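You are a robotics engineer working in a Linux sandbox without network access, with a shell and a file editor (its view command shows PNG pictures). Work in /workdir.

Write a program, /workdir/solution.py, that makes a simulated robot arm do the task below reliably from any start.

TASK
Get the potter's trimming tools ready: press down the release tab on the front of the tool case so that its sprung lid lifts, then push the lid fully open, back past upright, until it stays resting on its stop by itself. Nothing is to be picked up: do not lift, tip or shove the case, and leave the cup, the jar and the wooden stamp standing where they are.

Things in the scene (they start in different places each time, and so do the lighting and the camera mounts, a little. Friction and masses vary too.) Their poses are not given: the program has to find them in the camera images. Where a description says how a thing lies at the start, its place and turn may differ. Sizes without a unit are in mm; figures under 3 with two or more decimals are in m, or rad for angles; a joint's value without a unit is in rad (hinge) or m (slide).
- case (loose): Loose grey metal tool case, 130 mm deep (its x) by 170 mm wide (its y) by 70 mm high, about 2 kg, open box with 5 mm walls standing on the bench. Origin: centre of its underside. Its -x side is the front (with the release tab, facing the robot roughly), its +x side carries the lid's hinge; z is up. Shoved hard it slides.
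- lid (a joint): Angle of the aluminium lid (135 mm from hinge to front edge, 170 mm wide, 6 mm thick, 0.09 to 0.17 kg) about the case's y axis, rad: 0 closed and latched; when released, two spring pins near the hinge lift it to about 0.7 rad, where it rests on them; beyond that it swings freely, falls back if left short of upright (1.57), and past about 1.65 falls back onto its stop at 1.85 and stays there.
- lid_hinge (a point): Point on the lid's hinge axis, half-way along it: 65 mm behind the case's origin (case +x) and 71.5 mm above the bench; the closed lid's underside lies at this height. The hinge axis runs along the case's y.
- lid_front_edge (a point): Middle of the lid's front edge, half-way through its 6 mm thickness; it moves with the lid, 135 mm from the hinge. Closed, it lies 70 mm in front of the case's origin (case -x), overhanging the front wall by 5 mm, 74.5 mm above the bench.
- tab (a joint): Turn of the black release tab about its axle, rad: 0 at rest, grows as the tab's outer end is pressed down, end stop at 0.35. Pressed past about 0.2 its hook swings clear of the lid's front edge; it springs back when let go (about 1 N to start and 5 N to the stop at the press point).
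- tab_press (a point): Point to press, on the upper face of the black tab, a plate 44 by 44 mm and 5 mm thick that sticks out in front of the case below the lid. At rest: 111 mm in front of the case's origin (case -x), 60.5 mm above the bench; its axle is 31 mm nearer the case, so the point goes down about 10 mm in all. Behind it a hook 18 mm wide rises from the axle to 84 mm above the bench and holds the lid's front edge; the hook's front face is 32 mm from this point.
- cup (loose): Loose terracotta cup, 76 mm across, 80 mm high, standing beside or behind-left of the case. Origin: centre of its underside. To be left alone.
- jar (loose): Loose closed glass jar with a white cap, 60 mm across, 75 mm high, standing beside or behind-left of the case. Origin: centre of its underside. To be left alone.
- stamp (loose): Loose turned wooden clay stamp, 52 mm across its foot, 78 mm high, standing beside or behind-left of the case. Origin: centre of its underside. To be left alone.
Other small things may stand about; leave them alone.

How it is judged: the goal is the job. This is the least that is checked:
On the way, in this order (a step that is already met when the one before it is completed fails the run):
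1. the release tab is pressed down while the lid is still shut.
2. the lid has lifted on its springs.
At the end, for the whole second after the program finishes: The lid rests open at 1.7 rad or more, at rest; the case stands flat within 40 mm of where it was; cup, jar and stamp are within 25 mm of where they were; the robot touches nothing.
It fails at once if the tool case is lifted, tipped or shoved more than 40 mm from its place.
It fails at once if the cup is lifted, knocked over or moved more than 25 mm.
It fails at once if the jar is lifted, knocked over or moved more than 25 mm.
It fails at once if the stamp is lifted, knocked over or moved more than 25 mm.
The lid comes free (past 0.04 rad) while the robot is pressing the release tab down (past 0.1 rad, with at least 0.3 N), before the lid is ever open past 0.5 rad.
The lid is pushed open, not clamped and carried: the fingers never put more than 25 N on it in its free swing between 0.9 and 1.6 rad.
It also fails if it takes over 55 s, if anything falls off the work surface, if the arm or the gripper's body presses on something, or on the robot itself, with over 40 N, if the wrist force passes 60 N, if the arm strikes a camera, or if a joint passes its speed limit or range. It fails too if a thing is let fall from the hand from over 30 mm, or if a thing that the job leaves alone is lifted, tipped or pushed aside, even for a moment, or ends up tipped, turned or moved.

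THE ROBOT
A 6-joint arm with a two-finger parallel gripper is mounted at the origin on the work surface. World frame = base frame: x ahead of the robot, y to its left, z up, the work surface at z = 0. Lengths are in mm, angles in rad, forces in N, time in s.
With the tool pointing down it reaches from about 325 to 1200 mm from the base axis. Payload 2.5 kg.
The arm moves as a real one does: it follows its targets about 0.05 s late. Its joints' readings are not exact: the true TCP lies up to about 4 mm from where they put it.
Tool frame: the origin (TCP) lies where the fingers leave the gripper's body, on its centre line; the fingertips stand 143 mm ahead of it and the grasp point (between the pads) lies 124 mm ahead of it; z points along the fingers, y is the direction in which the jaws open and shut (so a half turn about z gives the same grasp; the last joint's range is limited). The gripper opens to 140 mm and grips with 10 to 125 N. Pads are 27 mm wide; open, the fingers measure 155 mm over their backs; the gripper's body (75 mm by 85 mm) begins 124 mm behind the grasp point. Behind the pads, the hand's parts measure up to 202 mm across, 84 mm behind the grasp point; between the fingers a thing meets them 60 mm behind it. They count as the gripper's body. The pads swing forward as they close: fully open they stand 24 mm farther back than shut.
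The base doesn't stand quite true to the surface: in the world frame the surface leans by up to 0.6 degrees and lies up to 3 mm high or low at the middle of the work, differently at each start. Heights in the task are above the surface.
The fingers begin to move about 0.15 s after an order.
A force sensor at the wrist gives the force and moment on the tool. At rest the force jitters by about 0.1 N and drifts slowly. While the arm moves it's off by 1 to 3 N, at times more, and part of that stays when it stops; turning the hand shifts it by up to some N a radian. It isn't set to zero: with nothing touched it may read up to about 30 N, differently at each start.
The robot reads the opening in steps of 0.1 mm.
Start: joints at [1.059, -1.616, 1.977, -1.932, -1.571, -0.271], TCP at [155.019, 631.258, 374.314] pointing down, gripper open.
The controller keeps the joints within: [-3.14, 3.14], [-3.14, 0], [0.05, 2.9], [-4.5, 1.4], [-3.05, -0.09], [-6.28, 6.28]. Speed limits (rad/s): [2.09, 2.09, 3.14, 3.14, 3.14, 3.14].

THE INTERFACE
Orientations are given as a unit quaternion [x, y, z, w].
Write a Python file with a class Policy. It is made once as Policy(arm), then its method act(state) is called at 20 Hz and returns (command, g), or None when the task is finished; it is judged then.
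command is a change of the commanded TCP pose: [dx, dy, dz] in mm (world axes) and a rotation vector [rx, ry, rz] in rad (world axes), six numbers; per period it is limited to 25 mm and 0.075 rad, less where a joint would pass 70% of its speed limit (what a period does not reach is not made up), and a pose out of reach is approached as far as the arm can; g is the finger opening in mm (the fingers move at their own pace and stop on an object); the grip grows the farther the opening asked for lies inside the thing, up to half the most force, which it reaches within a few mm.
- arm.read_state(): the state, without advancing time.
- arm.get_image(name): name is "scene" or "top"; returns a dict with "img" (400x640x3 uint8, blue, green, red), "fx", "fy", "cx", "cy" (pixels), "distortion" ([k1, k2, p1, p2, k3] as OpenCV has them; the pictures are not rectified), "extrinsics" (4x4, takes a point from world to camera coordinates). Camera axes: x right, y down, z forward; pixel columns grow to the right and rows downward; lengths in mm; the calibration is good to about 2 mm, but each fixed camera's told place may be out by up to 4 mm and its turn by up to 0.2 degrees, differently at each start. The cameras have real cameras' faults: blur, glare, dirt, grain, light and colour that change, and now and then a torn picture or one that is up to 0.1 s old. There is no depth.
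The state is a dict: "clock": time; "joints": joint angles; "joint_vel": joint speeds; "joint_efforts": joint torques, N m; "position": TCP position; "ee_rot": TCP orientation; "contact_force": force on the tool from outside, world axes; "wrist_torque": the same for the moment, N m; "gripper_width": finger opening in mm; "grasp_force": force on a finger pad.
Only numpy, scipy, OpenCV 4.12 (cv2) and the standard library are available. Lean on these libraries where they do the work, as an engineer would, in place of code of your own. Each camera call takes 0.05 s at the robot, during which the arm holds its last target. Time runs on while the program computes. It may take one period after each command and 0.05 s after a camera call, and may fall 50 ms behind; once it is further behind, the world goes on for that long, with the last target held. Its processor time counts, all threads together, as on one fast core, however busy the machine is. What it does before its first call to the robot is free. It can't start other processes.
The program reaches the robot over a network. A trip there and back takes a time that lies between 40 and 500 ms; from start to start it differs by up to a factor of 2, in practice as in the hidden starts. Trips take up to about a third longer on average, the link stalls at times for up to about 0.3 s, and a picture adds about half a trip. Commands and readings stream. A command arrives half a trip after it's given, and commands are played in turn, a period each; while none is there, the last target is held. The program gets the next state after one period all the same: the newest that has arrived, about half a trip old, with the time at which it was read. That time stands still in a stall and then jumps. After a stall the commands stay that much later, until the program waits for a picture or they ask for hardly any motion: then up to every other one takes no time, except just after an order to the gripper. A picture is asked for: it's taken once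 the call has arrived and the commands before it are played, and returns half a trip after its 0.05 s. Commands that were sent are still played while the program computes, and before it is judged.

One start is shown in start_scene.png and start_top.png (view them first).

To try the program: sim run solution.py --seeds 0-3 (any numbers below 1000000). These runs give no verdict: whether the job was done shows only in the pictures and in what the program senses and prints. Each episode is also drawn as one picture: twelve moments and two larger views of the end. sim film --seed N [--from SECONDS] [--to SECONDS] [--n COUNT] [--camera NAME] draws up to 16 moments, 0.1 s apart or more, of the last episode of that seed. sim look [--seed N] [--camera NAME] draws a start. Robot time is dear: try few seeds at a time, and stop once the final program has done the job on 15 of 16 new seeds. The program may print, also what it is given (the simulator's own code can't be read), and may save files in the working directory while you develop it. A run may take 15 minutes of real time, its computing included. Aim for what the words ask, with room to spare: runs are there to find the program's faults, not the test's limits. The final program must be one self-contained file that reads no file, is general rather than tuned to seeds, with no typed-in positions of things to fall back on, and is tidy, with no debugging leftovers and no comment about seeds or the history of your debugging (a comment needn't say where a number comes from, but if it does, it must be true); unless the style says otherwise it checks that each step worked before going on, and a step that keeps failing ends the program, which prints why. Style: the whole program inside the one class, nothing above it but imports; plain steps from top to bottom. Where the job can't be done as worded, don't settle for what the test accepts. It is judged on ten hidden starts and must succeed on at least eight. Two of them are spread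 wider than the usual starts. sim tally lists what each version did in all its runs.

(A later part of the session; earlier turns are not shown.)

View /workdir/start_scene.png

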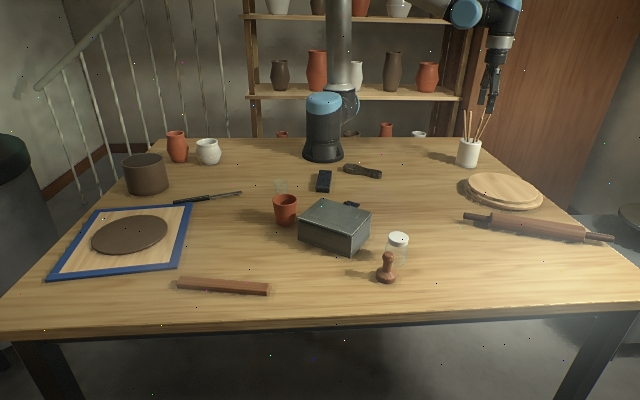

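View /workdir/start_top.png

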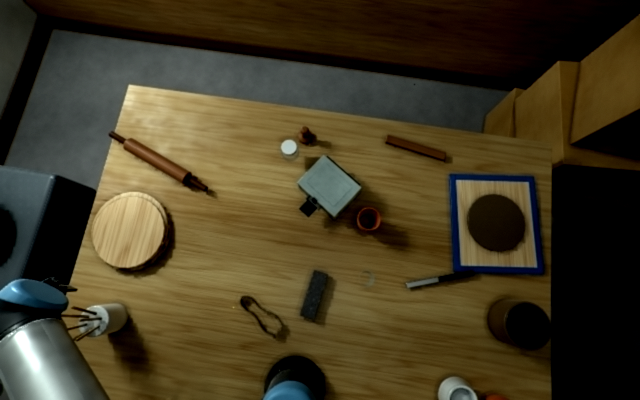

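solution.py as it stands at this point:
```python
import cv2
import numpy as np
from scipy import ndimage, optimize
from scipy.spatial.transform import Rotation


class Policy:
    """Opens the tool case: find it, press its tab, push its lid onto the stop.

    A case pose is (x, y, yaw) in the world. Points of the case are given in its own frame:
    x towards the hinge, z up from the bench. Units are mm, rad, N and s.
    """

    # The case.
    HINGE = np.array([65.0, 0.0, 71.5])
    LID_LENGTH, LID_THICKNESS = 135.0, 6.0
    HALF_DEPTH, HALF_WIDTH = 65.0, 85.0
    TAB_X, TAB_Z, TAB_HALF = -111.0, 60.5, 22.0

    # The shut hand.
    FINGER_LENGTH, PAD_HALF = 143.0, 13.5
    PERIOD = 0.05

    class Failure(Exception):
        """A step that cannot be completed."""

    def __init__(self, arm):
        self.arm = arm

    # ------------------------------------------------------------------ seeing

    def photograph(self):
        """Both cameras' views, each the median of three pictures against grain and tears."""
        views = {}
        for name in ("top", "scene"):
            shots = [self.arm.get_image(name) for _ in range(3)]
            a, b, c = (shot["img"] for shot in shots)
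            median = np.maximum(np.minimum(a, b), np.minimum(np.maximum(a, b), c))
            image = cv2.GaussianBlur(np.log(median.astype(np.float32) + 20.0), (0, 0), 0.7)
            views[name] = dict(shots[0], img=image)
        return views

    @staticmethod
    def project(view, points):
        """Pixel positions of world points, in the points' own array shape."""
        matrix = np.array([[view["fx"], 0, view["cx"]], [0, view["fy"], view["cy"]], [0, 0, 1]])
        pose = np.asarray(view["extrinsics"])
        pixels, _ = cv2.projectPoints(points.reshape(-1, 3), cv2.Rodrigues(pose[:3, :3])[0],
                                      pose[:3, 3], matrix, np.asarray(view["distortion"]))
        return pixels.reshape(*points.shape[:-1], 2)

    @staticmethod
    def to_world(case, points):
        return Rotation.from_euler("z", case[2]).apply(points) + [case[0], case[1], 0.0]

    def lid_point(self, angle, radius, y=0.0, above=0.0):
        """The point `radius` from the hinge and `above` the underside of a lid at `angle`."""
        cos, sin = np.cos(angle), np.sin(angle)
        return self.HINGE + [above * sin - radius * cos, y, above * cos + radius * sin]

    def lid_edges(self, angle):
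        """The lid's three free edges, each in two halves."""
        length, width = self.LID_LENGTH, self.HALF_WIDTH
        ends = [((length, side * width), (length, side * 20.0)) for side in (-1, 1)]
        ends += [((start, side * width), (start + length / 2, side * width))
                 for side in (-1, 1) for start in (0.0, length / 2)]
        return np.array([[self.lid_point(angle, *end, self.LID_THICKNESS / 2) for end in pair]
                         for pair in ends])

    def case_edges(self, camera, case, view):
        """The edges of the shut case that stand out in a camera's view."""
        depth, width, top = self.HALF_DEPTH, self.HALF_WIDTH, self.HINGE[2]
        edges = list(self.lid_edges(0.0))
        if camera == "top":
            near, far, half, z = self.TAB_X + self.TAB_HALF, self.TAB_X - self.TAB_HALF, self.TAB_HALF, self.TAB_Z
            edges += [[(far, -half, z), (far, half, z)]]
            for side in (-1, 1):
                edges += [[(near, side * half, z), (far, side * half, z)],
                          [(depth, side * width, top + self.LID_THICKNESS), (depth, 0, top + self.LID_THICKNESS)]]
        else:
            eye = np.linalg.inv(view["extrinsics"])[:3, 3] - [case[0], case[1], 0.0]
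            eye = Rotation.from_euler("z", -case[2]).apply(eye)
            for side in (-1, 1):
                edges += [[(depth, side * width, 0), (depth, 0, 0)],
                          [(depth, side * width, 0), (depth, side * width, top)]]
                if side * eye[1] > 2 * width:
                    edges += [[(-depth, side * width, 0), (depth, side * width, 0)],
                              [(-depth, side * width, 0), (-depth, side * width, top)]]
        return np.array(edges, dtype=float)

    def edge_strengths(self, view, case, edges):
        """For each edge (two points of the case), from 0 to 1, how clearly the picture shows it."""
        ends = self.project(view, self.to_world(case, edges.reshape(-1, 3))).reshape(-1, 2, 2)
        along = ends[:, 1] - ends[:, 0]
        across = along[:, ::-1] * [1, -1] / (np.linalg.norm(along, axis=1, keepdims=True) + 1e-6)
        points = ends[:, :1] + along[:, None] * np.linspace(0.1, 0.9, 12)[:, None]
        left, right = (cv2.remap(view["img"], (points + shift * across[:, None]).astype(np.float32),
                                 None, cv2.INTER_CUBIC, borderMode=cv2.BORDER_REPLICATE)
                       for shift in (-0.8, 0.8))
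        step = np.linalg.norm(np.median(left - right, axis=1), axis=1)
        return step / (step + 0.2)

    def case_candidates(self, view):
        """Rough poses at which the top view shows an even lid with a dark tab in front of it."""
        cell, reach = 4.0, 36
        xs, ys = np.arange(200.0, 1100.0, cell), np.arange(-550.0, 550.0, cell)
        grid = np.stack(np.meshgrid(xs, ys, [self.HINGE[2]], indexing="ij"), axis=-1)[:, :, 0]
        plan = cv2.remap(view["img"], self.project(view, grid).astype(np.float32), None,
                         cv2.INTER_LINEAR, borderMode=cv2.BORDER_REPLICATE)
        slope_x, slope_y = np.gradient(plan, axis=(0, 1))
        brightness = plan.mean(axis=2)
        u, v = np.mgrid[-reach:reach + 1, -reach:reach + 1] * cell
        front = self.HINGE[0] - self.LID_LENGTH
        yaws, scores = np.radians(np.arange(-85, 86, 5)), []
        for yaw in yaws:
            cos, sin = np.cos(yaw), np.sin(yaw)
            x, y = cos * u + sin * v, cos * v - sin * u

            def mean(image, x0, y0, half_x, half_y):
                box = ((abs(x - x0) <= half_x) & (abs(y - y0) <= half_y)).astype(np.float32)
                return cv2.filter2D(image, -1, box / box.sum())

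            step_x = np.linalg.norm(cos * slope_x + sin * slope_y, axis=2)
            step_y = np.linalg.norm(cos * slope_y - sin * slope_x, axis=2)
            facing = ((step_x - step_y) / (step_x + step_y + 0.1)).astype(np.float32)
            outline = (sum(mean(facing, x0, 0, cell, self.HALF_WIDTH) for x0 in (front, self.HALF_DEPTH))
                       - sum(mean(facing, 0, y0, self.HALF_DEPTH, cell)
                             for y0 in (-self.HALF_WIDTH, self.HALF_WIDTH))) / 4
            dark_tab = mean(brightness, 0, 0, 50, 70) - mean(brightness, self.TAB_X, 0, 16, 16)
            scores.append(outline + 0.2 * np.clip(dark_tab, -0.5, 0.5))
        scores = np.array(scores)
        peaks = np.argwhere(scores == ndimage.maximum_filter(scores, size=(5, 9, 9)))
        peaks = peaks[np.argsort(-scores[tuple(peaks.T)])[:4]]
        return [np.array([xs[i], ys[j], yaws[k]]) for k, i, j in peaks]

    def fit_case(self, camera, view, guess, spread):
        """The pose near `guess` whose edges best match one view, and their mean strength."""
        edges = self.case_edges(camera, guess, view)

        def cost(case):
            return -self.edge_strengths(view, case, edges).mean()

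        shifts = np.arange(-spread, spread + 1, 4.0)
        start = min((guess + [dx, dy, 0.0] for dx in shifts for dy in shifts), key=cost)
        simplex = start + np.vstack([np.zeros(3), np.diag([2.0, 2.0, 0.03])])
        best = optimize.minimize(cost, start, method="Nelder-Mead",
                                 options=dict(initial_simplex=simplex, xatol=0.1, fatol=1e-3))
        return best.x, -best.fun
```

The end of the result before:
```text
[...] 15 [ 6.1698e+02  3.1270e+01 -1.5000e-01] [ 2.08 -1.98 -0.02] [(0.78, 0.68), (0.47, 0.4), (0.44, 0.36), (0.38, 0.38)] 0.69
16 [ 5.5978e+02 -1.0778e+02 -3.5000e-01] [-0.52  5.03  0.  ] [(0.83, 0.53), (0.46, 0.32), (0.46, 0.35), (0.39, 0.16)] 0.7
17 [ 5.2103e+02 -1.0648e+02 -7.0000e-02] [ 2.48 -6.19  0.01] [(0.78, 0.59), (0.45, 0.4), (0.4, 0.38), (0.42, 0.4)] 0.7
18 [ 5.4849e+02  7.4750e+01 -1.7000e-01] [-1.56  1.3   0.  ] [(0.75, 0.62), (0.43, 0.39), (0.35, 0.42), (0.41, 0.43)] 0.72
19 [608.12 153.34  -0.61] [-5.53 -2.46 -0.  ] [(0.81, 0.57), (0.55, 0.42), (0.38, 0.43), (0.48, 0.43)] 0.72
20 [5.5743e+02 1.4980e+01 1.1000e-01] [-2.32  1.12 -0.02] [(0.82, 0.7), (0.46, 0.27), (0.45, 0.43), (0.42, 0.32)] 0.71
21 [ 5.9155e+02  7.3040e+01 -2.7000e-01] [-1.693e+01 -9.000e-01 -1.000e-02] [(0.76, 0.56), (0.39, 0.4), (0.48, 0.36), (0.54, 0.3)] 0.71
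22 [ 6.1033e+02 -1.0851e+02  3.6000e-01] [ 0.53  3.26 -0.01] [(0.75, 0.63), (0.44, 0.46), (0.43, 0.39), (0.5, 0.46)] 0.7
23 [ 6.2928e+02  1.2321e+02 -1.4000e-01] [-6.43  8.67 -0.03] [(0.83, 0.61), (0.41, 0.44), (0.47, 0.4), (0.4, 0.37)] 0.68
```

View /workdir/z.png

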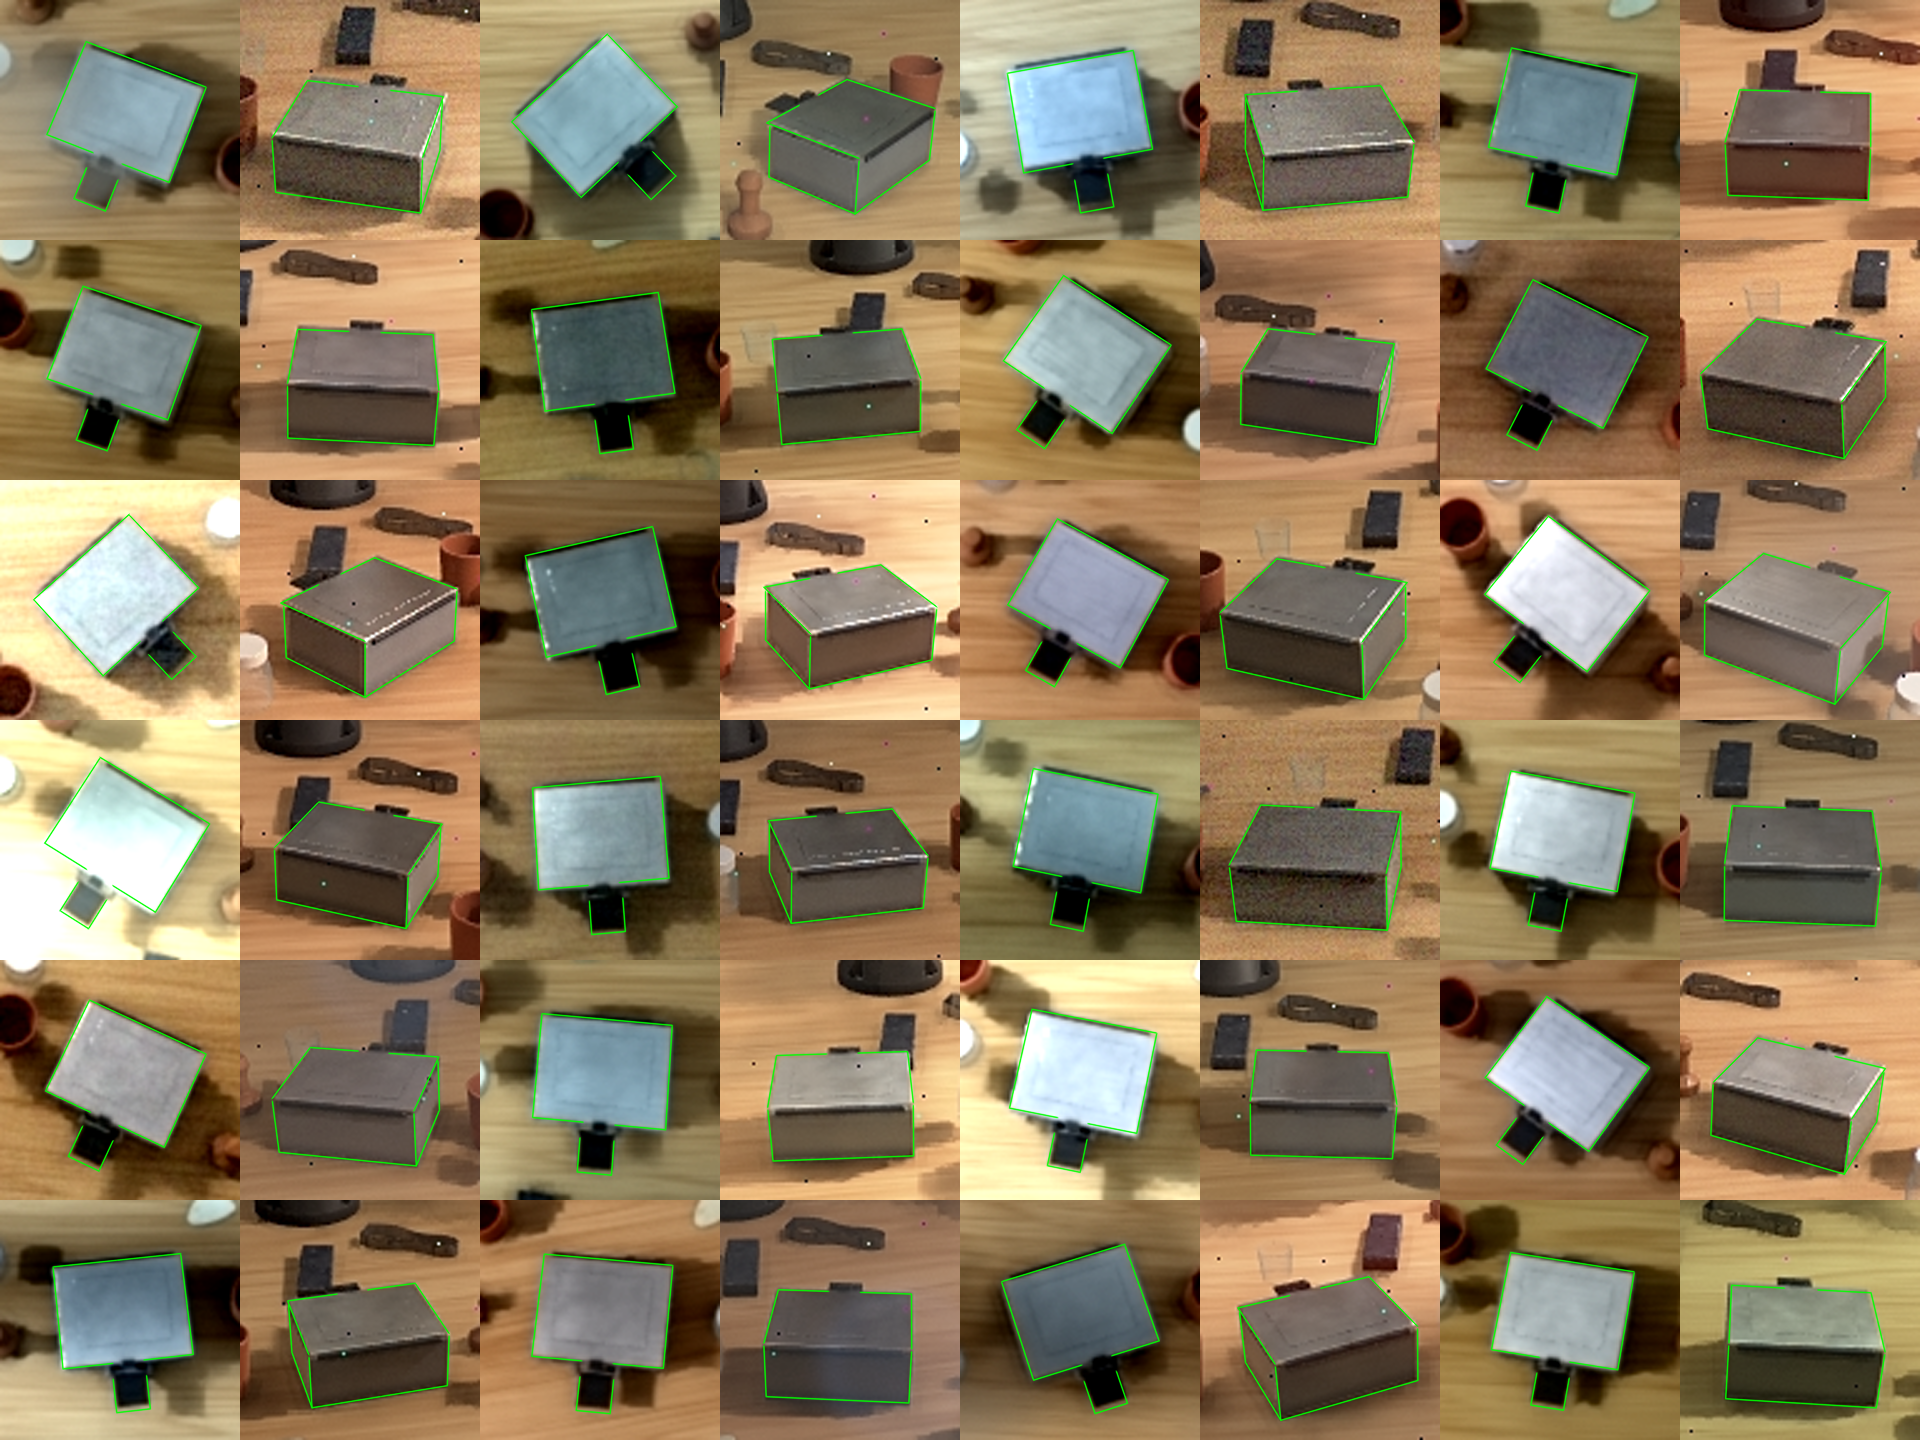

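```bash
cd /workdir; python3 - <<'E'
s=open('solution.py').read()
head,rest=s.split("    def __init__(self, arm):\n        self.arm = arm\n")
main='''    def __init__(self, arm):
        self.arm = arm
        self.steps = self.job()
        self.state = None
        self.tip = self.turn = None      # commanded fingertip position and tool rotation
        self.case = None                 # the case's pose to work with
        self.seen = {}                   # the case's pose as each camera has it

    def act(self, state):
        self.state = state
        try:
            return next(self.steps), 0.0     # the hand stays shut throughout
        except StopIteration:
            return None
        except self.Failure as reason:
            print("Gave up:", reason)
            return None

    # ----------------------------------------------------------------- the job

    def job(self):
        self.tip, self.turn = self.measured_pose()
        self.find_case()

        # Press the tab until the lid is seen to have lifted.
        yield from self.swing_to(self.above_tab(), self.hand_turn(0.0))
        for attempt in range(3):
            yield from self.press_tab(stop_force=7.0 + 3.0 * attempt)
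            angle = yield from self.look_at_lid()
            if angle > 0.4:
                break
        else:
            raise self.Failure("the lid stays shut after pressing the tab three times")

        # Push the lid over until it is seen resting on its stop.
        for attempt in range(3):
            yield from self.push_lid(angle, end_angle=1.73 + 0.05 * attempt)
            angle = yield from self.look_at_lid()
            if angle > 1.7:
                break
        else:
            raise self.Failure("the lid does not stay open after three pushes")
        print("The lid rests open.")

    def find_case(self):
        for _ in range(3):
            views = self.photograph()
            fits = []
            for guess in self.case_candidates(views["top"]):
                top, top_match = self.fit_case("top", views["top"], guess, 4)
                scene, scene_match = self.fit_case("scene", views["scene"], top, 20)
                fits.append((0.7 * top_match + 0.3 * scene_match, top, scene))
            match, top, scene = max(fits, key=lambda fit: fit[0])
            if match > 0.5:
                self.case, self.seen = top, {"top": top, "scene": scene}
                print(f"Case at ({top[0]:.0f}, {top[1]:.0f}), yaw {top[2]:.2f}, match {match:.2f}.")
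                return
        raise self.Failure("the case is not to be found in the pictures")

    def press_tab(self, stop_force):
        """Lowers the fingertips onto the tab until its end stop is felt, then lifts them off."""
        upright = self.hand_turn(0.0)
        yield from self.move(self.above_tab(), upright)
        yield from self.move(self.above_tab(30.0), upright, speed=120.0)
        yield from self.hold(0.3)
        rest = self.state["contact_force"]
        force = 0.0
        while force < stop_force and self.tip[2] > self.TAB_Z - 22.0:
            lead = self.measured_pose()[0][2] - self.tip[2]
            yield self.command(self.tip - [0.0, 0.0, 0.25 if lead < 1.0 else 0.0], upright)
            force = (self.state["contact_force"] - rest)[2]
        print(f"Pressed with {force:.1f} N at height {self.tip[2]:.1f}.")
        yield from self.move(self.above_tab(30.0), upright, speed=60.0)

    def push_lid(self, angle, end_angle):
        """Slips the fingertips under the lid's front edge and sweeps them round the hinge."""
        leaning = self.hand_turn(0.3)

        def on_arc(arc_angle):
            leading_corner = self.to_world(self.case, self.lid_point(arc_angle, 107.0))
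            return leading_corner - leaning.apply([self.PAD_HALF, 0.0, 0.0])

        first = min(angle, 0.7) - 0.33
        back = self.to_world((0.0, 0.0, self.case[2]), [-55.0, 0.0, 0.0])
        yield from self.move(self.above_tab(), leaning)
        yield from self.move(on_arc(first) + back, leaning, speed=150.0)
        yield from self.move(on_arc(first), leaning, speed=60.0)
        rest = self.state["contact_force"]
        for share in self.ramp(4.0):
            yield self.command(on_arc(first + share * (end_angle - first)), leaning)
            if np.linalg.norm(self.state["contact_force"] - rest) > 12.0:
                print("The lid resists; backing off.")
                break
        yield from self.hold(0.6)
        yield from self.move(self.tip + back, leaning, speed=100.0)

    def look_at_lid(self):
        """Takes the hand out of the way and returns the lid's angle."""
        yield from self.move(self.above_tab(), self.turn)
        views = self.photograph()
        angles = np.arange(0.0, 1.96, 0.02)
        matches = [np.mean([self.edge_strengths(views[name], self.seen[name], self.lid_edges(angle))
                            for name in views]) for angle in angles]
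        angle = angles[np.argmax(matches)]
        print(f"Lid seen at {angle:.2f} rad, match {max(matches):.2f}.")
        return angle

    # ------------------------------------------------------------------ moving

    def above_tab(self, height=200.0):
        """Fingertip position over the tab, with the pads' inner corner near the press point."""
        return self.to_world(self.case, [self.TAB_X - 9.0, 0.0, self.TAB_Z + height])

    def hand_turn(self, lean):
        """Fingers down, jaws parallel to the hinge, the tips leaning towards it by `lean`."""
        return Rotation.from_euler("ZYX", [self.case[2], -lean, np.pi])

    def measured_pose(self):
        turn = Rotation.from_quat(self.state["ee_rot"])
        return self.state["position"] + turn.apply([0.0, 0.0, self.FINGER_LENGTH]), turn

    def command(self, tip, turn):
        """The TCP step that takes the commanded pose to this fingertip position and rotation."""
        fingers = [0.0, 0.0, self.FINGER_LENGTH]
        shift = (tip - turn.apply(fingers)) - (self.tip - self.turn.apply(fingers))
        spin = (turn * self.turn.inv()).as_rotvec()
        self.tip, self.turn = tip, turn
        return np.concatenate([shift, spin])

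    def ramp(self, seconds):
        """Shares of a way from 0 to 1, one a period, starting and ending gently."""
        count = max(4, int(np.ceil(seconds / self.PERIOD)))
        return (1 - np.cos(np.pi * np.arange(1, count + 1) / count)) / 2

    def hold(self, seconds):
        for _ in range(round(seconds / self.PERIOD)):
            yield np.zeros(6)

    def move(self, tip, turn, speed=250.0):
        """Moves the fingertips along a straight line and waits until they have arrived."""
        for _ in range(3):
            start, start_turn = self.tip, self.turn
            spin = (turn * start_turn.inv()).as_rotvec()
            seconds = np.pi / 2 * max(np.linalg.norm(tip - start) / speed, np.linalg.norm(spin) / 0.9)
            for share in self.ramp(seconds):
                yield self.command(start + share * (tip - start),
                                   Rotation.from_rotvec(share * spin) * start_turn)
            for _ in range(round(1.5 / self.PERIOD)):
                now, now_turn = self.measured_pose()
                if np.linalg.norm(now - tip) < 1.0 and (now_turn * turn.inv()).magnitude() < 0.01:
                    return
                yield np.zeros(6)
            self.tip, self.turn = self.measured_pose()
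        raise self.Failure(f"the hand cannot reach {np.round(tip)}")

    def swing_to(self, tip, turn):
        """Rises, then carries the hand round the base, well above the bench."""
        yield from self.move(self.tip + [0.0, 0.0, 50.0], self.turn)
        start, start_turn = self.tip, self.turn
        spin = (turn * start_turn.inv()).as_rotvec()
        begin, end = (np.array([np.hypot(p[0], p[1]), np.arctan2(p[1], p[0]), p[2]]) for p in (start, tip))
        for share in self.ramp(np.pi / 2 * max(abs(end[1] - begin[1]) / 0.6, np.linalg.norm(spin) / 0.9)):
            radius, bearing, height = begin + share * (end - begin)
            yield self.command(np.array([radius * np.cos(bearing), radius * np.sin(bearing), height]),
                               Rotation.from_rotvec(share * spin) * start_turn)
'''
open('solution.py','w').write(head+main+rest)
E
cat > mkdev.sh <<'E'
sed 's/^class Policy:/class Base:/' solution.py > dev.py
cat >> dev.py <<'F'

import pickle
class Spy:
    def __init__(s,arm): s.arm=arm; s.shots=[]
    def get_image(s,n):
        r=s.arm.get_image(n); s.shots.append((n,r)); return r
class Policy(Base):
    def __init__(s,arm): super().__init__(Spy(arm)); s.log=[]
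    def act(s,st):
        r=super().act(st)
        g=s.steps; names=[]
        while g is not None and getattr(g,'gi_frame',None): names.append(g.__name__); g=g.gi_yieldfrom
        s.log.append((st,s.tip.copy(),s.measured_pose()[0],names))
        if r is None:
            f='/workdir/logs/%d_%d.pkl'%(tuple(s.case[:2]) if s.case is not None else (0,0)); print(f)
            pickle.dump(dict(log=s.log,shots=s.arm.shots,seen=s.seen),open(f,'wb'))
        return r
F
E
mkdir -p logs; sh mkdev.sh; sim run dev.py --seeds 3; python3 -c "import matplotlib"; ls pics
```

```text
seed 3: ran (33.92 s, 0.77 s of it while the program computed)
  peaks (forces smoothed over 0.04 s; joint_speed as a share of its limit): {'wrist_N': 14.28, 'joint_speed': 0.32}
  printed:
    Case at (547, -15), yaw -0.19, match 0.77.
    Pressed with 7.9 N at height 47.2.
    Lid seen at 1.32 rad, match 0.59.
    Lid seen at 1.78 rad, match 0.68.
    The lid rests open.
    /workdir/logs/546_-15.pkl
seed 3 drawn, picture: /workdir/pics/film_25_3.png
1 run
film_25_3.png
look_1.png
Traceback (most recent call last):
  File "<string>", line 1, in <module>
    import matplotlib
ModuleNotFoundError: No module named 'matplotlib'
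```

View /workdir/pics/film_25_3.png

```bash
cd /workdir; cat > lg.py <<'E'
import pickle,sys,numpy as np
np.set_printoptions(precision=1,suppress=True,linewidth=200)
L=pickle.load(open(sys.argv[1],'rb'));f0=L['log'][0][0]['contact_force']
for i,(st,tip,m,n) in enumerate(L['log']):
    if len(n)>1 and ((n[1]=='press_tab' and m[2]<72) or (n[1]=='push_lid' and i%3==0)): print('%.2f'%st['clock'],n[1:],tip,m,st['contact_force']-f0)
E
python3 lg.py logs/546_-15.pkl
cat > sh.py <<'E'
import pickle,sys,numpy as np,cv2
from solution import Policy
rows=[]
for f in sys.argv[1:]:
    L=pickle.load(open(f,'rb'));p=Policy(None);T=[]
    for n,v in L['shots'][6::3]:
        c=p.project(v,p.to_world(L['seen'][n],np.array([[0,0,110.]])))[0].astype(int)
        T.append(cv2.resize(v['img'][c[1]-70:c[1]+70,c[0]-70:c[0]+70],None,fx=3,fy=3,interpolation=cv2.INTER_CUBIC))
    rows.append(np.hstack(T[:4]))
cv2.imwrite('z.png',np.vstack(rows))
E
python3 sh.py logs/546_-15.pkl
```

View /workdir/z.png

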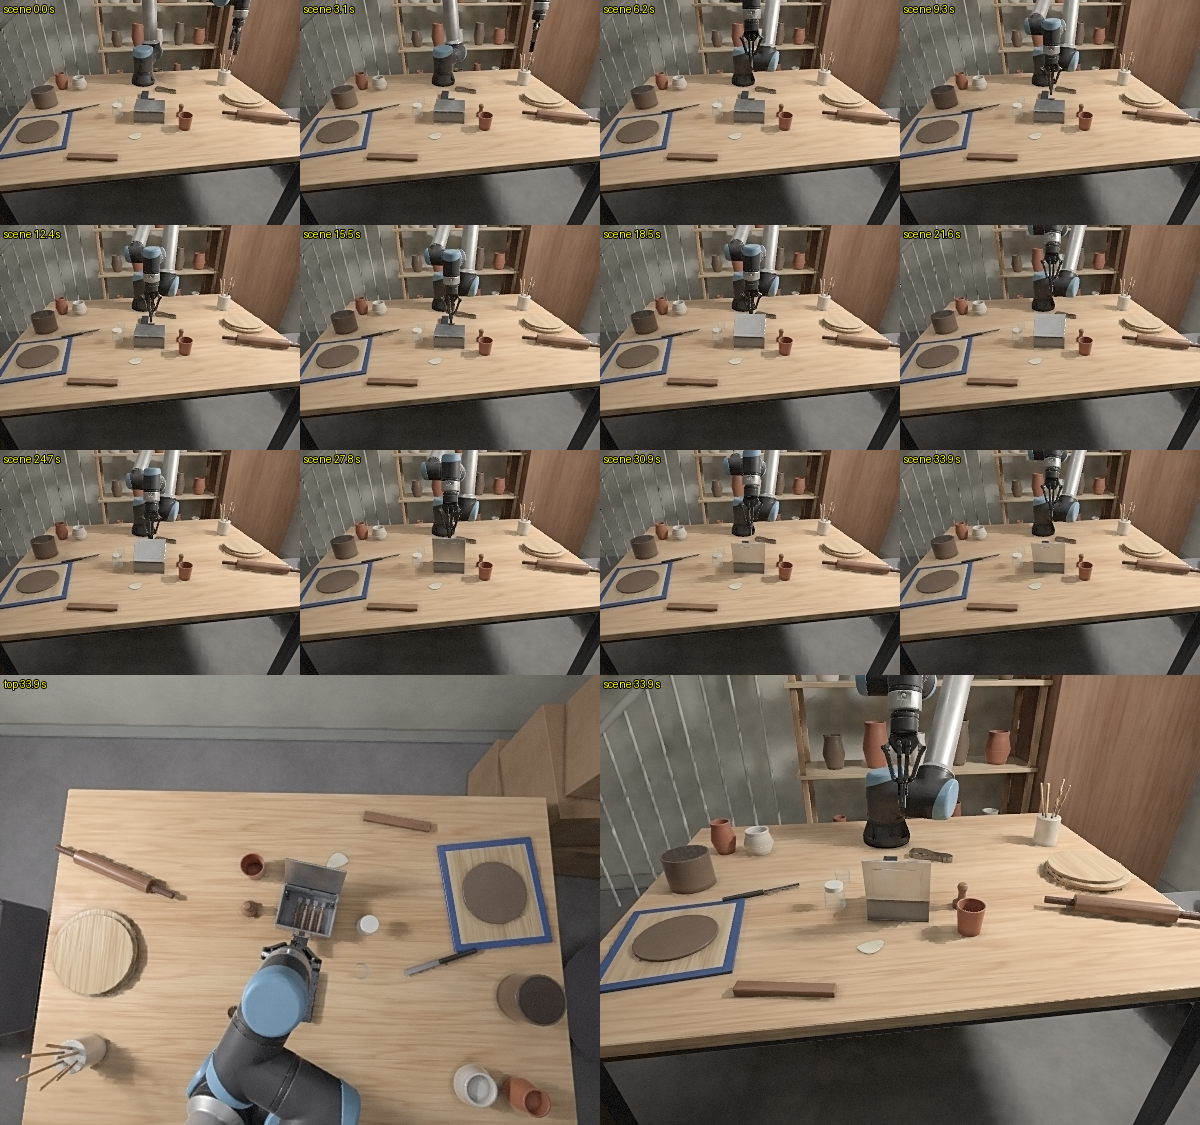

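```text
12.38 ['press_tab'] [428.9   7.5  70.8] [428.9   7.5  71.8] [-0.1 -0.5 -0.2]
12.43 ['press_tab'] [428.9   7.5  70.5] [428.9   7.5  71.6] [-0.  -0.8 -0.2]
12.47 ['press_tab'] [428.9   7.5  70.2] [428.9   7.5  71.4] [-0.2 -0.7 -0.4]
12.53 ['press_tab'] [428.9   7.5  70. ] [428.9   7.5  71.1] [-0.2 -0.5 -0.2]
12.57 ['press_tab'] [428.9   7.5  69.8] [428.9   7.5  70.9] [-0.  -0.4 -0.3]
12.62 ['press_tab'] [428.9   7.5  69.5] [428.9   7.5  70.6] [-0.1 -0.6 -0.5]
12.68 ['press_tab'] [428.9   7.5  69.2] [428.9   7.5  70.3] [-0.  -0.5 -0.5]
12.72 ['press_tab'] [428.9   7.5  69. ] [428.9   7.5  70.1] [-0.1 -0.5 -0.4]
12.78 ['press_tab'] [428.9   7.5  68.8] [428.9   7.5  69.9] [-0.2 -0.5 -0.4]
12.83 ['press_tab'] [428.9   7.5  68.5] [428.9   7.5  69.6] [-0.3 -0.6 -0.3]
12.87 ['press_tab'] [428.9   7.5  68.2] [428.9   7.5  69.4] [-0.2 -0.5 -0.3]
12.92 ['press_tab'] [428.9   7.5  68. ] [428.9   7.5  69.2] [ 0.1 -0.3 -0.3]
12.98 ['press_tab'] [428.9   7.5  67.8] [428.9   7.5  68.8] [ 0.1 -0.4 -0.4]
12.99 ['press_tab'] [428.9   7.5  67.8] [428.9   7.5  68.8] [-0.1 -0.4 -0.5]
13.08 ['press_tab'] [428.9   7.5  67.5] [428.9   7.5  68.3] [-0.2 -0.4 -0.5]
13.13 ['press_tab'] [428.9   7.5  67.2] [428.9   7.5  68.1] [-0.1 -0.5 -0.2]
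13.18 ['press_tab'] [428.9   7.5  67. ] [428.9   7.5  67.8] [-0.1 -0.5 -0.3]
13.23 ['press_tab'] [428.9   7.5  66.8] [428.9   7.5  67.6] [-0.1 -0.7 -0.4]
13.28 ['press_tab'] [428.9   7.5  66.5] [428.9   7.5  67.3] [-0.2 -0.8 -0.2]
13.33 ['press_tab'] [428.9   7.5  66.2] [428.9   7.5  67.1] [-0.3 -0.5 -0.3]
13.38 ['press_tab'] [428.9   7.5  66. ] [428.9   7.5  66.8] [ 0.1 -0.6 -0.3]
13.43 ['press_tab'] [428.9   7.5  65.8] [428.9   7.5  66.6] [ 0.2 -0.6 -0.4]
13.48 ['press_tab'] [428.9   7.5  65.5] [428.9   7.5  66.3] [ 0.1 -0.5 -0.2]
13.53 ['press_tab'] [428.9   7.5  65.2] [428.9   7.5  66.1] [ 0.1 -0.5 -0.5]
13.58 ['press_tab'] [428.9   7.5  65. ] [428.9   7.5  65.9] [-0.1 -0.4 -0.7]
13.63 ['press_tab'] [428.9   7.5  64.8] [428.9   7.5  65.6] [ 0.1 -0.3 -0.4]
13.67 ['press_tab'] [428.9   7.5  64.5] [428.9   7.5  65.4] [ 0.1 -0.4 -0.3]
13.72 ['press_tab'] [428.9   7.5  64.2] [428.9   7.5  65.1] [-0.1 -0.4 -0.4]
13.78 ['press_tab'] [428.9   7.5  64. ] [428.9   7.5  64.9] [-0.2 -0.7 -0. ]
13.83 ['press_tab'] [428.9   7.5  63.8] [428.9   7.5  64.6] [ 0.1 -0.4 -0.1]
13.88 ['press_tab'] [428.9   7.5  63.5] [428.9   7.5  64.3] [-0.  -0.5 -0.3]
13.93 ['press_tab'] [428.9   7.5  63.2] [428.9   7.5  64.2] [-0.2 -0.4 -0.2]
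13.97 ['press_tab'] [428.9   7.5  63. ] [428.9   7.5  64. ] [-0.2 -0.3 -0.4]
14.03 ['press_tab'] [428.9   7.5  62.8] [428.9   7.5  63.7] [-0.3 -0.4 -0.2]
14.08 ['press_tab'] [428.9   7.5  62.5] [428.9   7.5  63.4] [-0.3 -0.2 -0.3]
14.12 ['press_tab'] [428.9   7.5  62.2] [428.9   7.5  63.3] [-0.2 -0.2 -0.3]
14.18 ['press_tab'] [428.9   7.5  62. ] [428.9   7.5  63. ] [-0.1 -0.4 -0.2]
14.23 ['press_tab'] [428.9   7.5  61.8] [428.9   7.5  62.7] [ 0.  -0.4 -0.3]
14.28 ['press_tab'] [428.9   7.5  61.5] [428.9   7.5  62.5] [-0.1 -0.3 -0.4]
14.33 ['press_tab'] [428.9   7.5  61.2] [428.9   7.5  62.2] [-0.  -0.3 -0.2]
14.37 ['press_tab'] [428.9   7.5  61. ] [428.9   7.5  62. ] [ 0.1 -0.5 -0.3]
14.43 ['press_tab'] [428.9   7.5  60.8] [428.9   7.5  61.7] [ 0.2 -0.5 -0.3]
14.48 ['press_tab'] [428.9   7.5  60.5] [428.9   7.5  61.4] [-0.1 -0.4 -0.4]
14.53 ['press_tab'] [428.9   7.5  60.2] [428.9   7.5  61.2] [-0.2 -0.4 -0.3]
14.58 ['press_tab'] [428.9   7.5  60. ] [428.9   7.5  60.9] [-0.3 -0.5 -0.2]
14.63 ['press_tab'] [428.9   7.5  59.8] [428.9   7.5  60.7] [-0.4 -0.5 -0.4]
14.68 ['press_tab'] [428.9   7.5  59.5] [428.9   7.5  60.4] [-0.4 -0.4 -0.4]
14.73 ['press_tab'] [428.9   7.5  59.2] [428.9   7.5  60.2] [-0.4 -0.2 -0.2]
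14.78 ['press_tab'] [428.9   7.5  59. ] [428.9   7.5  59.9] [-0.3 -0.6 -0.5]
14.83 ['press_tab'] [428.9   7.5  58.8] [428.9   7.5  59.7] [-0.5 -0.7 -0.3]
14.88 ['press_tab'] [428.9   7.5  58.5] [428.9   7.5  59.4] [-0.4 -0.5 -0.2]
14.93 ['press_tab'] [428.9   7.5  58.2] [428.9   7.5  59.2] [-0.3 -0.6 -0.3]
14.93 ['press_tab'] [428.9   7.5  58. ] [428.9   7.5  59.2] [-0.3 -0.6 -0.3]
14.93 ['press_tab'] [428.9   7.5  58. ] [428.9   7.5  59.2] [-0.3 -0.6 -0.3]
14.93 ['press_tab'] [428.9   7.5  58. ] [428.9   7.5  59.2] [-0.3 -0.6 -0.3]
14.93 ['press_tab'] [428.9   7.5  58. ] [428.9   7.5  59.2] [-0.3 -0.6 -0.3]
15.17 ['press_tab'] [428.9   7.5  57.8] [428.9   7.5  58.5] [-0.2 -0.6 -0.3]
15.22 ['press_tab'] [428.9   7.5  57.5] [428.9   7.5  58.5] [-0.2 -0.7 -0.3]
15.28 ['press_tab'] [428.9   7.5  57.2] [428.9   7.5  58.3] [-0.3 -0.7 -0.3]
15.33 ['press_tab'] [428.9   7.5  57. ] [428.9   7.5  58.1] [-0.1 -0.5 -0.6]
15.38 ['press_tab'] [428.9   7.5  56.8] [428.9   7.5  58. ] [-0.1 -0.5 -0.3]
15.43 ['press_tab'] [428.9   7.5  56.8] [428.9   7.5  57.9] [ 0.  -0.5 -0.2]
15.47 ['press_tab'] [428.9   7.5  56.5] [428.9   7.5  57.6] [-0.  -0.5 -0.4]
15.53 ['press_tab'] [428.9   7.5  56.2] [428.9   7.5  57.3] [ 0.1 -0.8 -0.4]
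15.58 ['press_tab'] [428.9   7.5  56. ] [428.9   7.5  57.1] [-0.1 -0.4 -0.4]
15.63 ['press_tab'] [428.9   7.5  55.8] [428.9   7.5  56.8] [ 0.2 -0.5 -0.1]
15.68 ['press_tab'] [428.9   7.5  55.5] [428.9   7.5  56.6] [-0.3 -0.2  1.1]
15.72 ['press_tab'] [428.9   7.5  55.2] [428.9   7.5  56.4] [-0.5 -0.3  1. ]
15.78 ['press_tab'] [428.9   7.5  55. ] [428.9   7.5  56.1] [-0.6 -0.2  1.3]
15.83 ['press_tab'] [428.9   7.5  54.8] [428.9   7.5  55.8] [-0.9 -0.3  1.5]
15.88 ['press_tab'] [428.9   7.5  54.5] [428.9   7.5  55.6] [-1.2 -0.3  1.6]
15.93 ['press_tab'] [428.9   7.5  54.2] [428.9   7.5  55.3] [-1.4 -0.3  2. ]
15.97 ['press_tab'] [428.9   7.5  54. ] [428.9   7.5  55.2] [-1.3 -0.3  2. ]
16.02 ['press_tab'] [428.9   7.5  53.8] [428.9   7.5  54.9] [-1.7 -0.3  1.9]
16.08 ['press_tab'] [428.9   7.5  53.5] [428.9   7.5  54.6] [-1.7 -0.   1.7]
16.12 ['press_tab'] [428.9   7.5  53.2] [428.9   7.5  54.4] [-1.7 -0.2  2.2]
16.18 ['press_tab'] [428.9   7.5  53. ] [428.9   7.5  54.1] [-1.7 -0.2  2.3]
16.23 ['press_tab'] [428.9   7.5  52.8] [428.9   7.5  53.9] [-1.8 -0.1  2.7]
16.28 ['press_tab'] [428.9   7.5  52.5] [428.9   7.5  53.6] [-1.9 -0.   3.1]
16.33 ['press_tab'] [428.9   7.5  52.2] [428.9   7.5  53.4] [-1.9  0.   3.1]
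16.38 ['press_tab'] [428.9   7.5  52. ] [428.9   7.5  53.2] [-2.1 -0.1  3.3]
16.43 ['press_tab'] [428.9   7.5  51.8] [428.9   7.5  52.9] [-2.3  0.2  3.5]
16.48 ['press_tab'] [428.9   7.5  51.5] [428.9   7.5  52.6] [-2.   0.1  3.4]
16.53 ['press_tab'] [428.9   7.5  51.2] [428.9   7.5  52.4] [-2.1  0.2  3.5]
16.57 ['press_tab'] [428.9   7.5  51. ] [429.    7.5  52.2] [-2.   0.2  3.6]
16.63 ['press_tab'] [428.9   7.5  50.8] [429.    7.5  51.9] [-2.2  0.3  3.9]
16.68 ['press_tab'] [428.9   7.5  50.5] [429.    7.5  51.7] [-2.   0.2  3.9]
16.73 ['press_tab'] [428.9   7.5  50.2] [429.    7.4  51.4] [-1.9  0.2  3.9]
16.77 ['press_tab'] [428.9   7.5  50. ] [429.    7.4  51.2] [-1.9  0.2  4.1]
16.83 ['press_tab'] [428.9   7.5  49.8] [429.    7.4  51. ] [-1.7  0.4  4.1]
16.88 ['press_tab'] [428.9   7.5  49.5] [429.1   7.4  50.7] [-1.8  0.4  4.3]
16.93 ['press_tab'] [428.9   7.5  49.2] [429.1   7.4  50.5] [-1.7  0.7  4.8]
16.98 ['press_tab'] [428.9   7.5  49.2] [429.1   7.4  50.3] [-1.6  0.5  4.9]
17.03 ['press_tab'] [428.9   7.5  49. ] [429.1   7.4  50. ] [-1.3  0.6  5.2]
17.07 ['press_tab'] [428.9   7.5  48.8] [429.2   7.4  49.9] [-1.2  0.7  5.2]
17.13 ['press_tab'] [428.9   7.5  48.5] [429.2   7.4  49.6] [-0.9  0.6  5.2]
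17.18 ['press_tab'] [428.9   7.5  48.5] [429.2   7.4  49.5] [-0.8  0.7  5.6]
17.23 ['press_tab'] [428.9   7.5  48.2] [429.2   7.4  49.4] [-0.8  0.7  5.7]
17.27 ['press_tab'] [428.9   7.5  48. ] [429.3   7.4  49.2] [-0.5  0.4  5.5]
17.33 ['press_tab'] [428.9   7.5  47.8] [429.3   7.4  48.9] [-0.4  0.5  5.8]
17.38 ['press_tab'] [428.9   7.5  47.8] [429.3   7.4  48.8] [-0.5  0.6  6.1]
17.43 ['press_tab'] [428.9   7.5  47.5] [429.3   7.4  48.7] [-0.8  0.7  6.3]
17.48 ['press_tab'] [428.9   7.5  47.2] [429.4   7.3  48.4] [-0.3  0.6  6.3]
17.53 ['press_tab', 'move'] [428.9   7.5  47.5] [429.4   7.3  48.2] [-0.5  0.7  7.5]
17.57 ['press_tab', 'move'] [428.9   7.5  48.1] [429.4   7.3  48.2] [-1.2  1.1  8.6]
17.62 ['press_tab', 'move'] [428.9   7.5  49. ] [429.5   7.3  48.1] [-2.1  1.3 10.7]
17.68 ['press_tab', 'move'] [428.9   7.5  50.4] [429.5   7.3  47.9] [-3.5  2.  14.6]
17.73 ['press_tab', 'move'] [428.9   7.5  52.1] [429.5   7.3  48. ] [-2.9  1.8 12.1]
17.78 ['press_tab', 'move'] [428.9   7.5  54.1] [429.4   7.4  48.4] [-0.6  1.   5.4]
17.83 ['press_tab', 'move'] [428.9   7.5  56.4] [429.2   7.4  49.2] [-1.1  0.9  4.9]
17.88 ['press_tab', 'move'] [428.9   7.5  58.9] [429.1   7.4  50.3] [-1.8  0.6  3.6]
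17.92 ['press_tab', 'move'] [428.9   7.5  61.6] [429.    7.5  51.3] [-2.   0.5  3.4]
17.98 ['press_tab', 'move'] [428.9   7.5  64.5] [428.9   7.5  53.7] [-1.7 -0.2  1.6]
18.03 ['press_tab', 'move'] [428.9   7.5  67.4] [428.8   7.5  55.9] [-0.7 -0.8  0.5]
18.08 ['press_tab', 'move'] [428.9   7.5  70.4] [428.9   7.5  58.4] [-0.1 -0.4 -0.4]
18.12 ['press_tab', 'move'] [428.9   7.5  73.3] [428.9   7.5  60.1] [-0.2 -0.7 -0.3]
18.18 ['press_tab', 'move'] [428.9   7.5  76.1] [428.9   7.5  63.8] [ 0.4 -1.1 -0.5]
18.23 ['press_tab', 'move'] [428.9   7.5  78.8] [428.9   7.5  66.8] [ 0.4 -0.6 -0.2]
18.28 ['press_tab', 'move'] [428.9   7.5  81.3] [428.9   7.5  69.7] [ 0.4 -0.4 -0.2]
21.05 ['push_lid', 'move'] [428.9   7.5 260.5] [428.9   7.5 260.5] [-0.1 -0.7 -0.4]
21.20 ['push_lid', 'move'] [428.9   7.5 260.5] [429.1   7.4 260.5] [ 2.9 -0.8 -0.2]
21.34 ['push_lid', 'move'] [428.9   7.5 260.5] [429.1   7.4 260.6] [ 0.7 -0.6 -0.5]
21.49 ['push_lid', 'move'] [428.9   7.5 260.5] [428.9   7.5 260.6] [0.1 0.2 0.2]
21.65 ['push_lid', 'move'] [429.    7.5 260.2] [428.6   7.6 260.3] [-0.5 -0.4 -0.5]
21.80 ['push_lid', 'move'] [429.5   7.4 255. ] [428.9   7.5 260.4] [ 0.2 -0.5  0.1]
21.95 ['push_lid', 'move'] [430.7   7.1 244. ] [429.5   7.3 256.5] [-0.3 -0.6  0.4]
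22.08 ['push_lid', 'move'] [432.5   6.8 228.1] [430.3   7.2 248.2] [ 0.  -0.3  0.2]
22.24 ['push_lid', 'move'] [434.6   6.4 208.6] [432.    6.9 233.3] [-0.4 -0.4  0.1]
22.39 ['push_lid', 'move'] [437.    5.9 187. ] [434.1   6.5 214.7] [-0.4  0.1 -0.2]
22.55 ['push_lid', 'move'] [439.4   5.4 165.2] [436.5   6.  192.3] [ 0.4 -0.8  0.3]
22.70 ['push_lid', 'move'] [441.7   5.  144.8] [438.9   5.6 170.3] [-0.  -0.4  0.5]
22.84 ['push_lid', 'move'] [443.6   4.6 127.5] [441.    5.2 150.4] [ 0.4 -0.4 -0.6]
23.00 ['push_lid', 'move'] [445.    4.4 114.8] [443.1   4.7 131.2] [ 0.5 -0.7 -0.8]
23.15 ['push_lid', 'move'] [445.8   4.2 107.6] [444.6   4.5 117.3] [ 0.6 -0.5 -0.6]
23.30 ['push_lid', 'move'] [445.9   4.2 106.2] [445.5   4.3 108.6] [ 0.7 -0.4 -0.7]
23.43 ['push_lid', 'move'] [447.4   3.9 106.2] [445.8   4.2 106. ] [ 0.1 -0.6 -0.8]
23.59 ['push_lid', 'move'] [451.5   3.1 106.2] [446.7   4.1 106.2] [-0.2 -0.4 -0.5]
23.73 ['push_lid', 'move'] [457.8   1.9 106.2] [449.8   3.5 106.2] [-0.1 -0.2  0. ]
23.90 ['push_lid', 'move'] [465.7   0.4 106.2] [456.1   2.2 106.2] [ 0.1 -0.   0.1]
24.05 ['push_lid', 'move'] [474.4  -1.3 106.2] [463.7   0.8 106.2] [ 0.6 -0.2 -0. ]
24.20 ['push_lid', 'move'] [482.9  -2.9 106.2] [472.3  -0.9 106.2] [ 0.2 -0.4 -0.3]
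24.35 ['push_lid', 'move'] [490.4  -4.4 106.2] [481.   -2.6 106.2] [ 0.3 -0.2 -0.4]
24.49 ['push_lid', 'move'] [496.1  -5.5 106.2] [488.4  -4.  106.2] [-0.  -0.4  0.2]
24.65 ['push_lid', 'move'] [499.3  -6.1 106.2] [494.9  -5.3 106.2] [ 0.5 -0.5 -0.1]
24.79 ['push_lid', 'move'] [500.   -6.2 106.2] [498.6  -6.  106.2] [-0.  -0.4 -0.4]
24.95 ['push_lid'] [500.1  -6.3 106.7] [500.   -6.2 106.2] [ 0.  -0.3 -0.2]
25.09 ['push_lid'] [500.7  -6.4 108.1] [500.   -6.2 106.4] [-0.1 -0.2 -0.3]
25.25 ['push_lid'] [501.6  -6.5 110.4] [500.5  -6.3 107.6] [ 0.2 -0.1 -0.4]
25.39 ['push_lid'] [503.   -6.8 113.5] [501.3  -6.5 109.6] [-0.  -0.2 -0.2]
25.55 ['push_lid'] [504.9  -7.2 117.4] [502.6  -6.7 112.7] [ 0.1 -0.2 -0.2]
25.69 ['push_lid'] [507.4  -7.7 121.9] [504.3  -7.  116.1] [-0.2 -0.8 -0.5]
25.84 ['push_lid'] [510.5  -8.3 126.9] [506.5  -7.5 120.4] [-0.1 -0.6 -0.8]
26.00 ['push_lid'] [514.3  -9.  132.3] [509.6  -8.1 125.6] [-0.5 -0.1 -1.3]
26.15 ['push_lid'] [518.8  -9.8 137.9] [513.3  -8.8 130.9] [ 0.3  0.1 -0.7]
26.29 ['push_lid'] [523.9 -10.8 143.5] [517.3  -9.5 136.1] [-0.  -0.3 -0.9]
26.44 ['push_lid'] [529.8 -12.  149. ] [522.3 -10.5 141.8] [-0.1 -0.  -0.9]
26.60 ['push_lid'] [536.2 -13.2 154.1] [528.3 -11.7 147.7] [-0.1 -0.7 -0.2]
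26.75 ['push_lid'] [543.2 -14.6 158.9] [534.6 -12.9 152.9] [-0.  -0.4 -0.8]
26.90 ['push_lid'] [550.6 -16.  163. ] [541.5 -14.2 157.8] [-0.2 -0.5 -0.9]
27.05 ['push_lid'] [558.1 -17.4 166.6] [548.8 -15.6 162.1] [ 0.2 -0.7 -0.5]
27.19 ['push_lid'] [565.8 -18.9 169.4] [555.9 -17.  165.6] [-0.4 -0.6 -0.9]
27.35 ['push_lid'] [573.3 -20.4 171.5] [563.9 -18.5 168.7] [-0.5 -0.2 -0.4]
27.50 ['push_lid'] [580.6 -21.8 173. ] [571.5 -20.  171.1] [-0.2 -0.5 -1. ]
27.65 ['push_lid'] [587.4 -23.1 174. ] [578.9 -21.4 172.7] [-0.1 -0.8 -0.6]
27.80 ['push_lid'] [593.7 -24.3 174.4] [585.9 -22.8 173.8] [-0.1 -0.6 -0.2]
27.93 ['push_lid'] [599.3 -25.4 174.5] [591.6 -23.9 174.3] [ 0.6 -0.3 -0.5]
28.09 ['push_lid'] [604.1 -26.3 174.3] [597.7 -25.1 174.5] [ 0.1 -0.6 -0.4]
28.25 ['push_lid'] [608.1 -27.1 174. ] [603.  -26.1 174.4] [ 0.2 -0.9 -0.6]
28.40 ['push_lid'] [611.1 -27.6 173.7] [607.2 -26.9 174.1] [ 0.2 -0.4 -0.1]
28.55 ['push_lid'] [613.2 -28.  173.4] [610.5 -27.5 173.7] [ 0.1 -0.4 -0.4]
28.70 ['push_lid'] [614.3 -28.3 173.2] [612.8 -28.  173.4] [ 0.  -0.1 -0.3]
28.84 ['push_lid', 'hold'] [614.6 -28.3 173.2] [614.1 -28.2 173.2] [ 0.1 -0.3 -0.4]
28.99 ['push_lid', 'hold'] [614.6 -28.3 173.2] [614.6 -28.3 173.1] [ 0.1 -0.4 -0.3]
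29.15 ['push_lid', 'hold'] [614.6 -28.3 173.2] [614.6 -28.3 173.2] [ 0.1 -0.4 -0.3]
29.30 ['push_lid', 'hold'] [614.6 -28.3 173.2] [614.6 -28.3 173.2] [ 0.1 -0.3 -0.2]
29.44 ['push_lid', 'move'] [614.2 -28.2 173.2] [614.6 -28.3 173.2] [ 0.1 -0.3 -0.3]
29.59 ['push_lid', 'move'] [608.2 -27.1 173.2] [614.5 -28.3 173.2] [ 0.3 -0.5 -0.2]
29.73 ['push_lid', 'move'] [596.8 -24.9 173.2] [611.  -27.7 173.1] [ 0.7 -0.4 -0.3]
29.89 ['push_lid', 'move'] [582.9 -22.2 173.2] [600.5 -25.6 173.1] [ 1.2 -1.5 -0.2]
30.03 ['push_lid', 'move'] [570.2 -19.8 173.2] [587.8 -23.1 173.1] [ 0.4 -0.1  0.4]
30.20 ['push_lid', 'move'] [562.2 -18.2 173.2] [573.  -20.3 173.2] [-0.4 -0.8 -0.3]
30.35 ['push_lid', 'move'] [560.6 -17.9 173.2] [563.5 -18.5 173.2] [-0.5 -0.7 -0. ]
```

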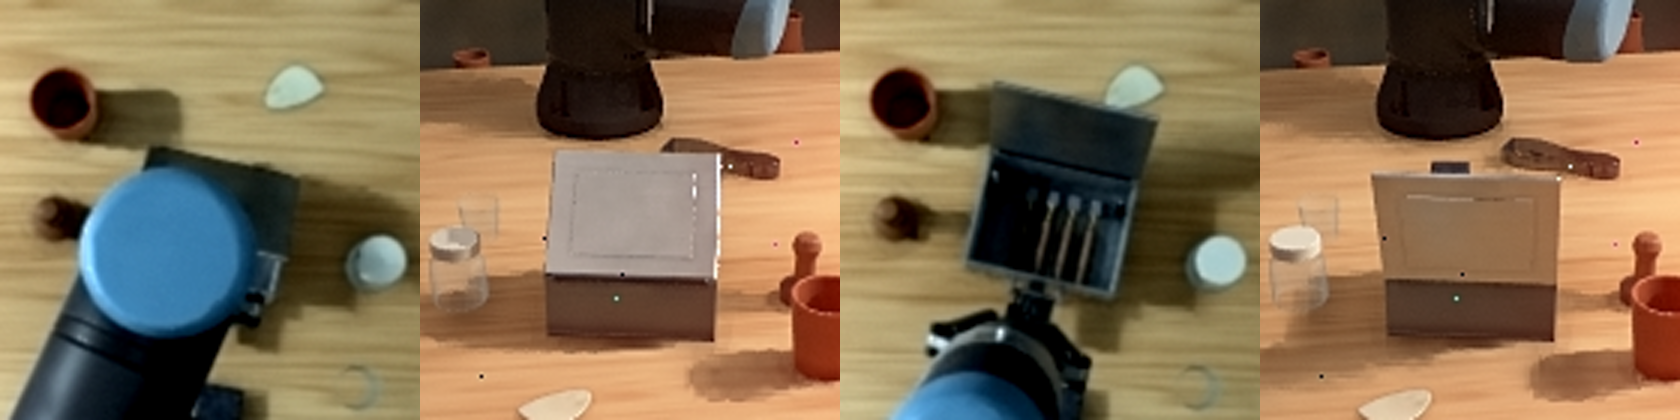

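```bash
cd /workdir; cat > cv.py <<'E'
import pickle,sys,numpy as np,cv2
from solution import Policy
class A:
    def __init__(s,sh): s.sh=list(sh)
    def get_image(s,n): return s.sh.pop(0)[1]
L=pickle.load(open(sys.argv[1],'rb'));p=Policy(A(L['shots']));p.photograph();p.photograph();V=p.photograph()
np.set_printoptions(precision=2,suppress=True,linewidth=200)
for a in np.arange(1.66,1.96,.02): print('%.2f'%a,*[p.edge_strengths(V[n],L['seen'][n],p.lid_edges(a)) for n in V])
E
python3 cv.py logs/546_-15.pkl
```

```text
1.66 [0.31 0.08 0.69 0.8  0.48 0.39] [0.33 0.43 0.72 0.53 0.7  0.72]
1.68 [0.24 0.05 0.69 0.81 0.49 0.44] [0.23 0.47 0.72 0.59 0.7  0.72]
1.70 [0.17 0.14 0.69 0.82 0.51 0.48] [0.04 0.41 0.73 0.65 0.7  0.72]
1.72 [0.51 0.06 0.69 0.82 0.52 0.5 ] [0.11 0.47 0.73 0.69 0.7  0.72]
1.74 [0.77 0.55 0.7  0.82 0.54 0.52] [0.07 0.57 0.73 0.72 0.7  0.72]
1.76 [0.84 0.71 0.7  0.82 0.54 0.54] [0.17 0.72 0.73 0.74 0.69 0.72]
1.78 [0.83 0.78 0.7  0.81 0.56 0.55] [0.26 0.79 0.73 0.75 0.69 0.72]
1.80 [0.75 0.79 0.71 0.8  0.56 0.55] [0.31 0.66 0.73 0.76 0.69 0.72]
1.82 [0.67 0.75 0.71 0.8  0.57 0.53] [0.42 0.3  0.73 0.77 0.69 0.72]
1.84 [0.62 0.68 0.71 0.79 0.57 0.46] [0.51 0.51 0.73 0.77 0.69 0.72]
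1.86 [0.41 0.48 0.72 0.78 0.56 0.35] [0.64 0.6  0.73 0.76 0.69 0.71]
1.88 [0.14 0.25 0.72 0.77 0.56 0.2 ] [0.69 0.58 0.72 0.75 0.69 0.71]
1.90 [0.11 0.25 0.72 0.74 0.56 0.15] [0.6  0.46 0.72 0.72 0.69 0.71]
1.92 [0.1  0.24 0.72 0.67 0.55 0.14] [0.33 0.26 0.71 0.7  0.69 0.71]
1.94 [0.17 0.15 0.72 0.59 0.55 0.09] [0.13 0.13 0.7  0.66 0.68 0.7 ]
1.96 [0.16 0.06 0.72 0.47 0.54 0.11] [0.05 0.04 0.69 0.61 0.68 0.7 ]
```

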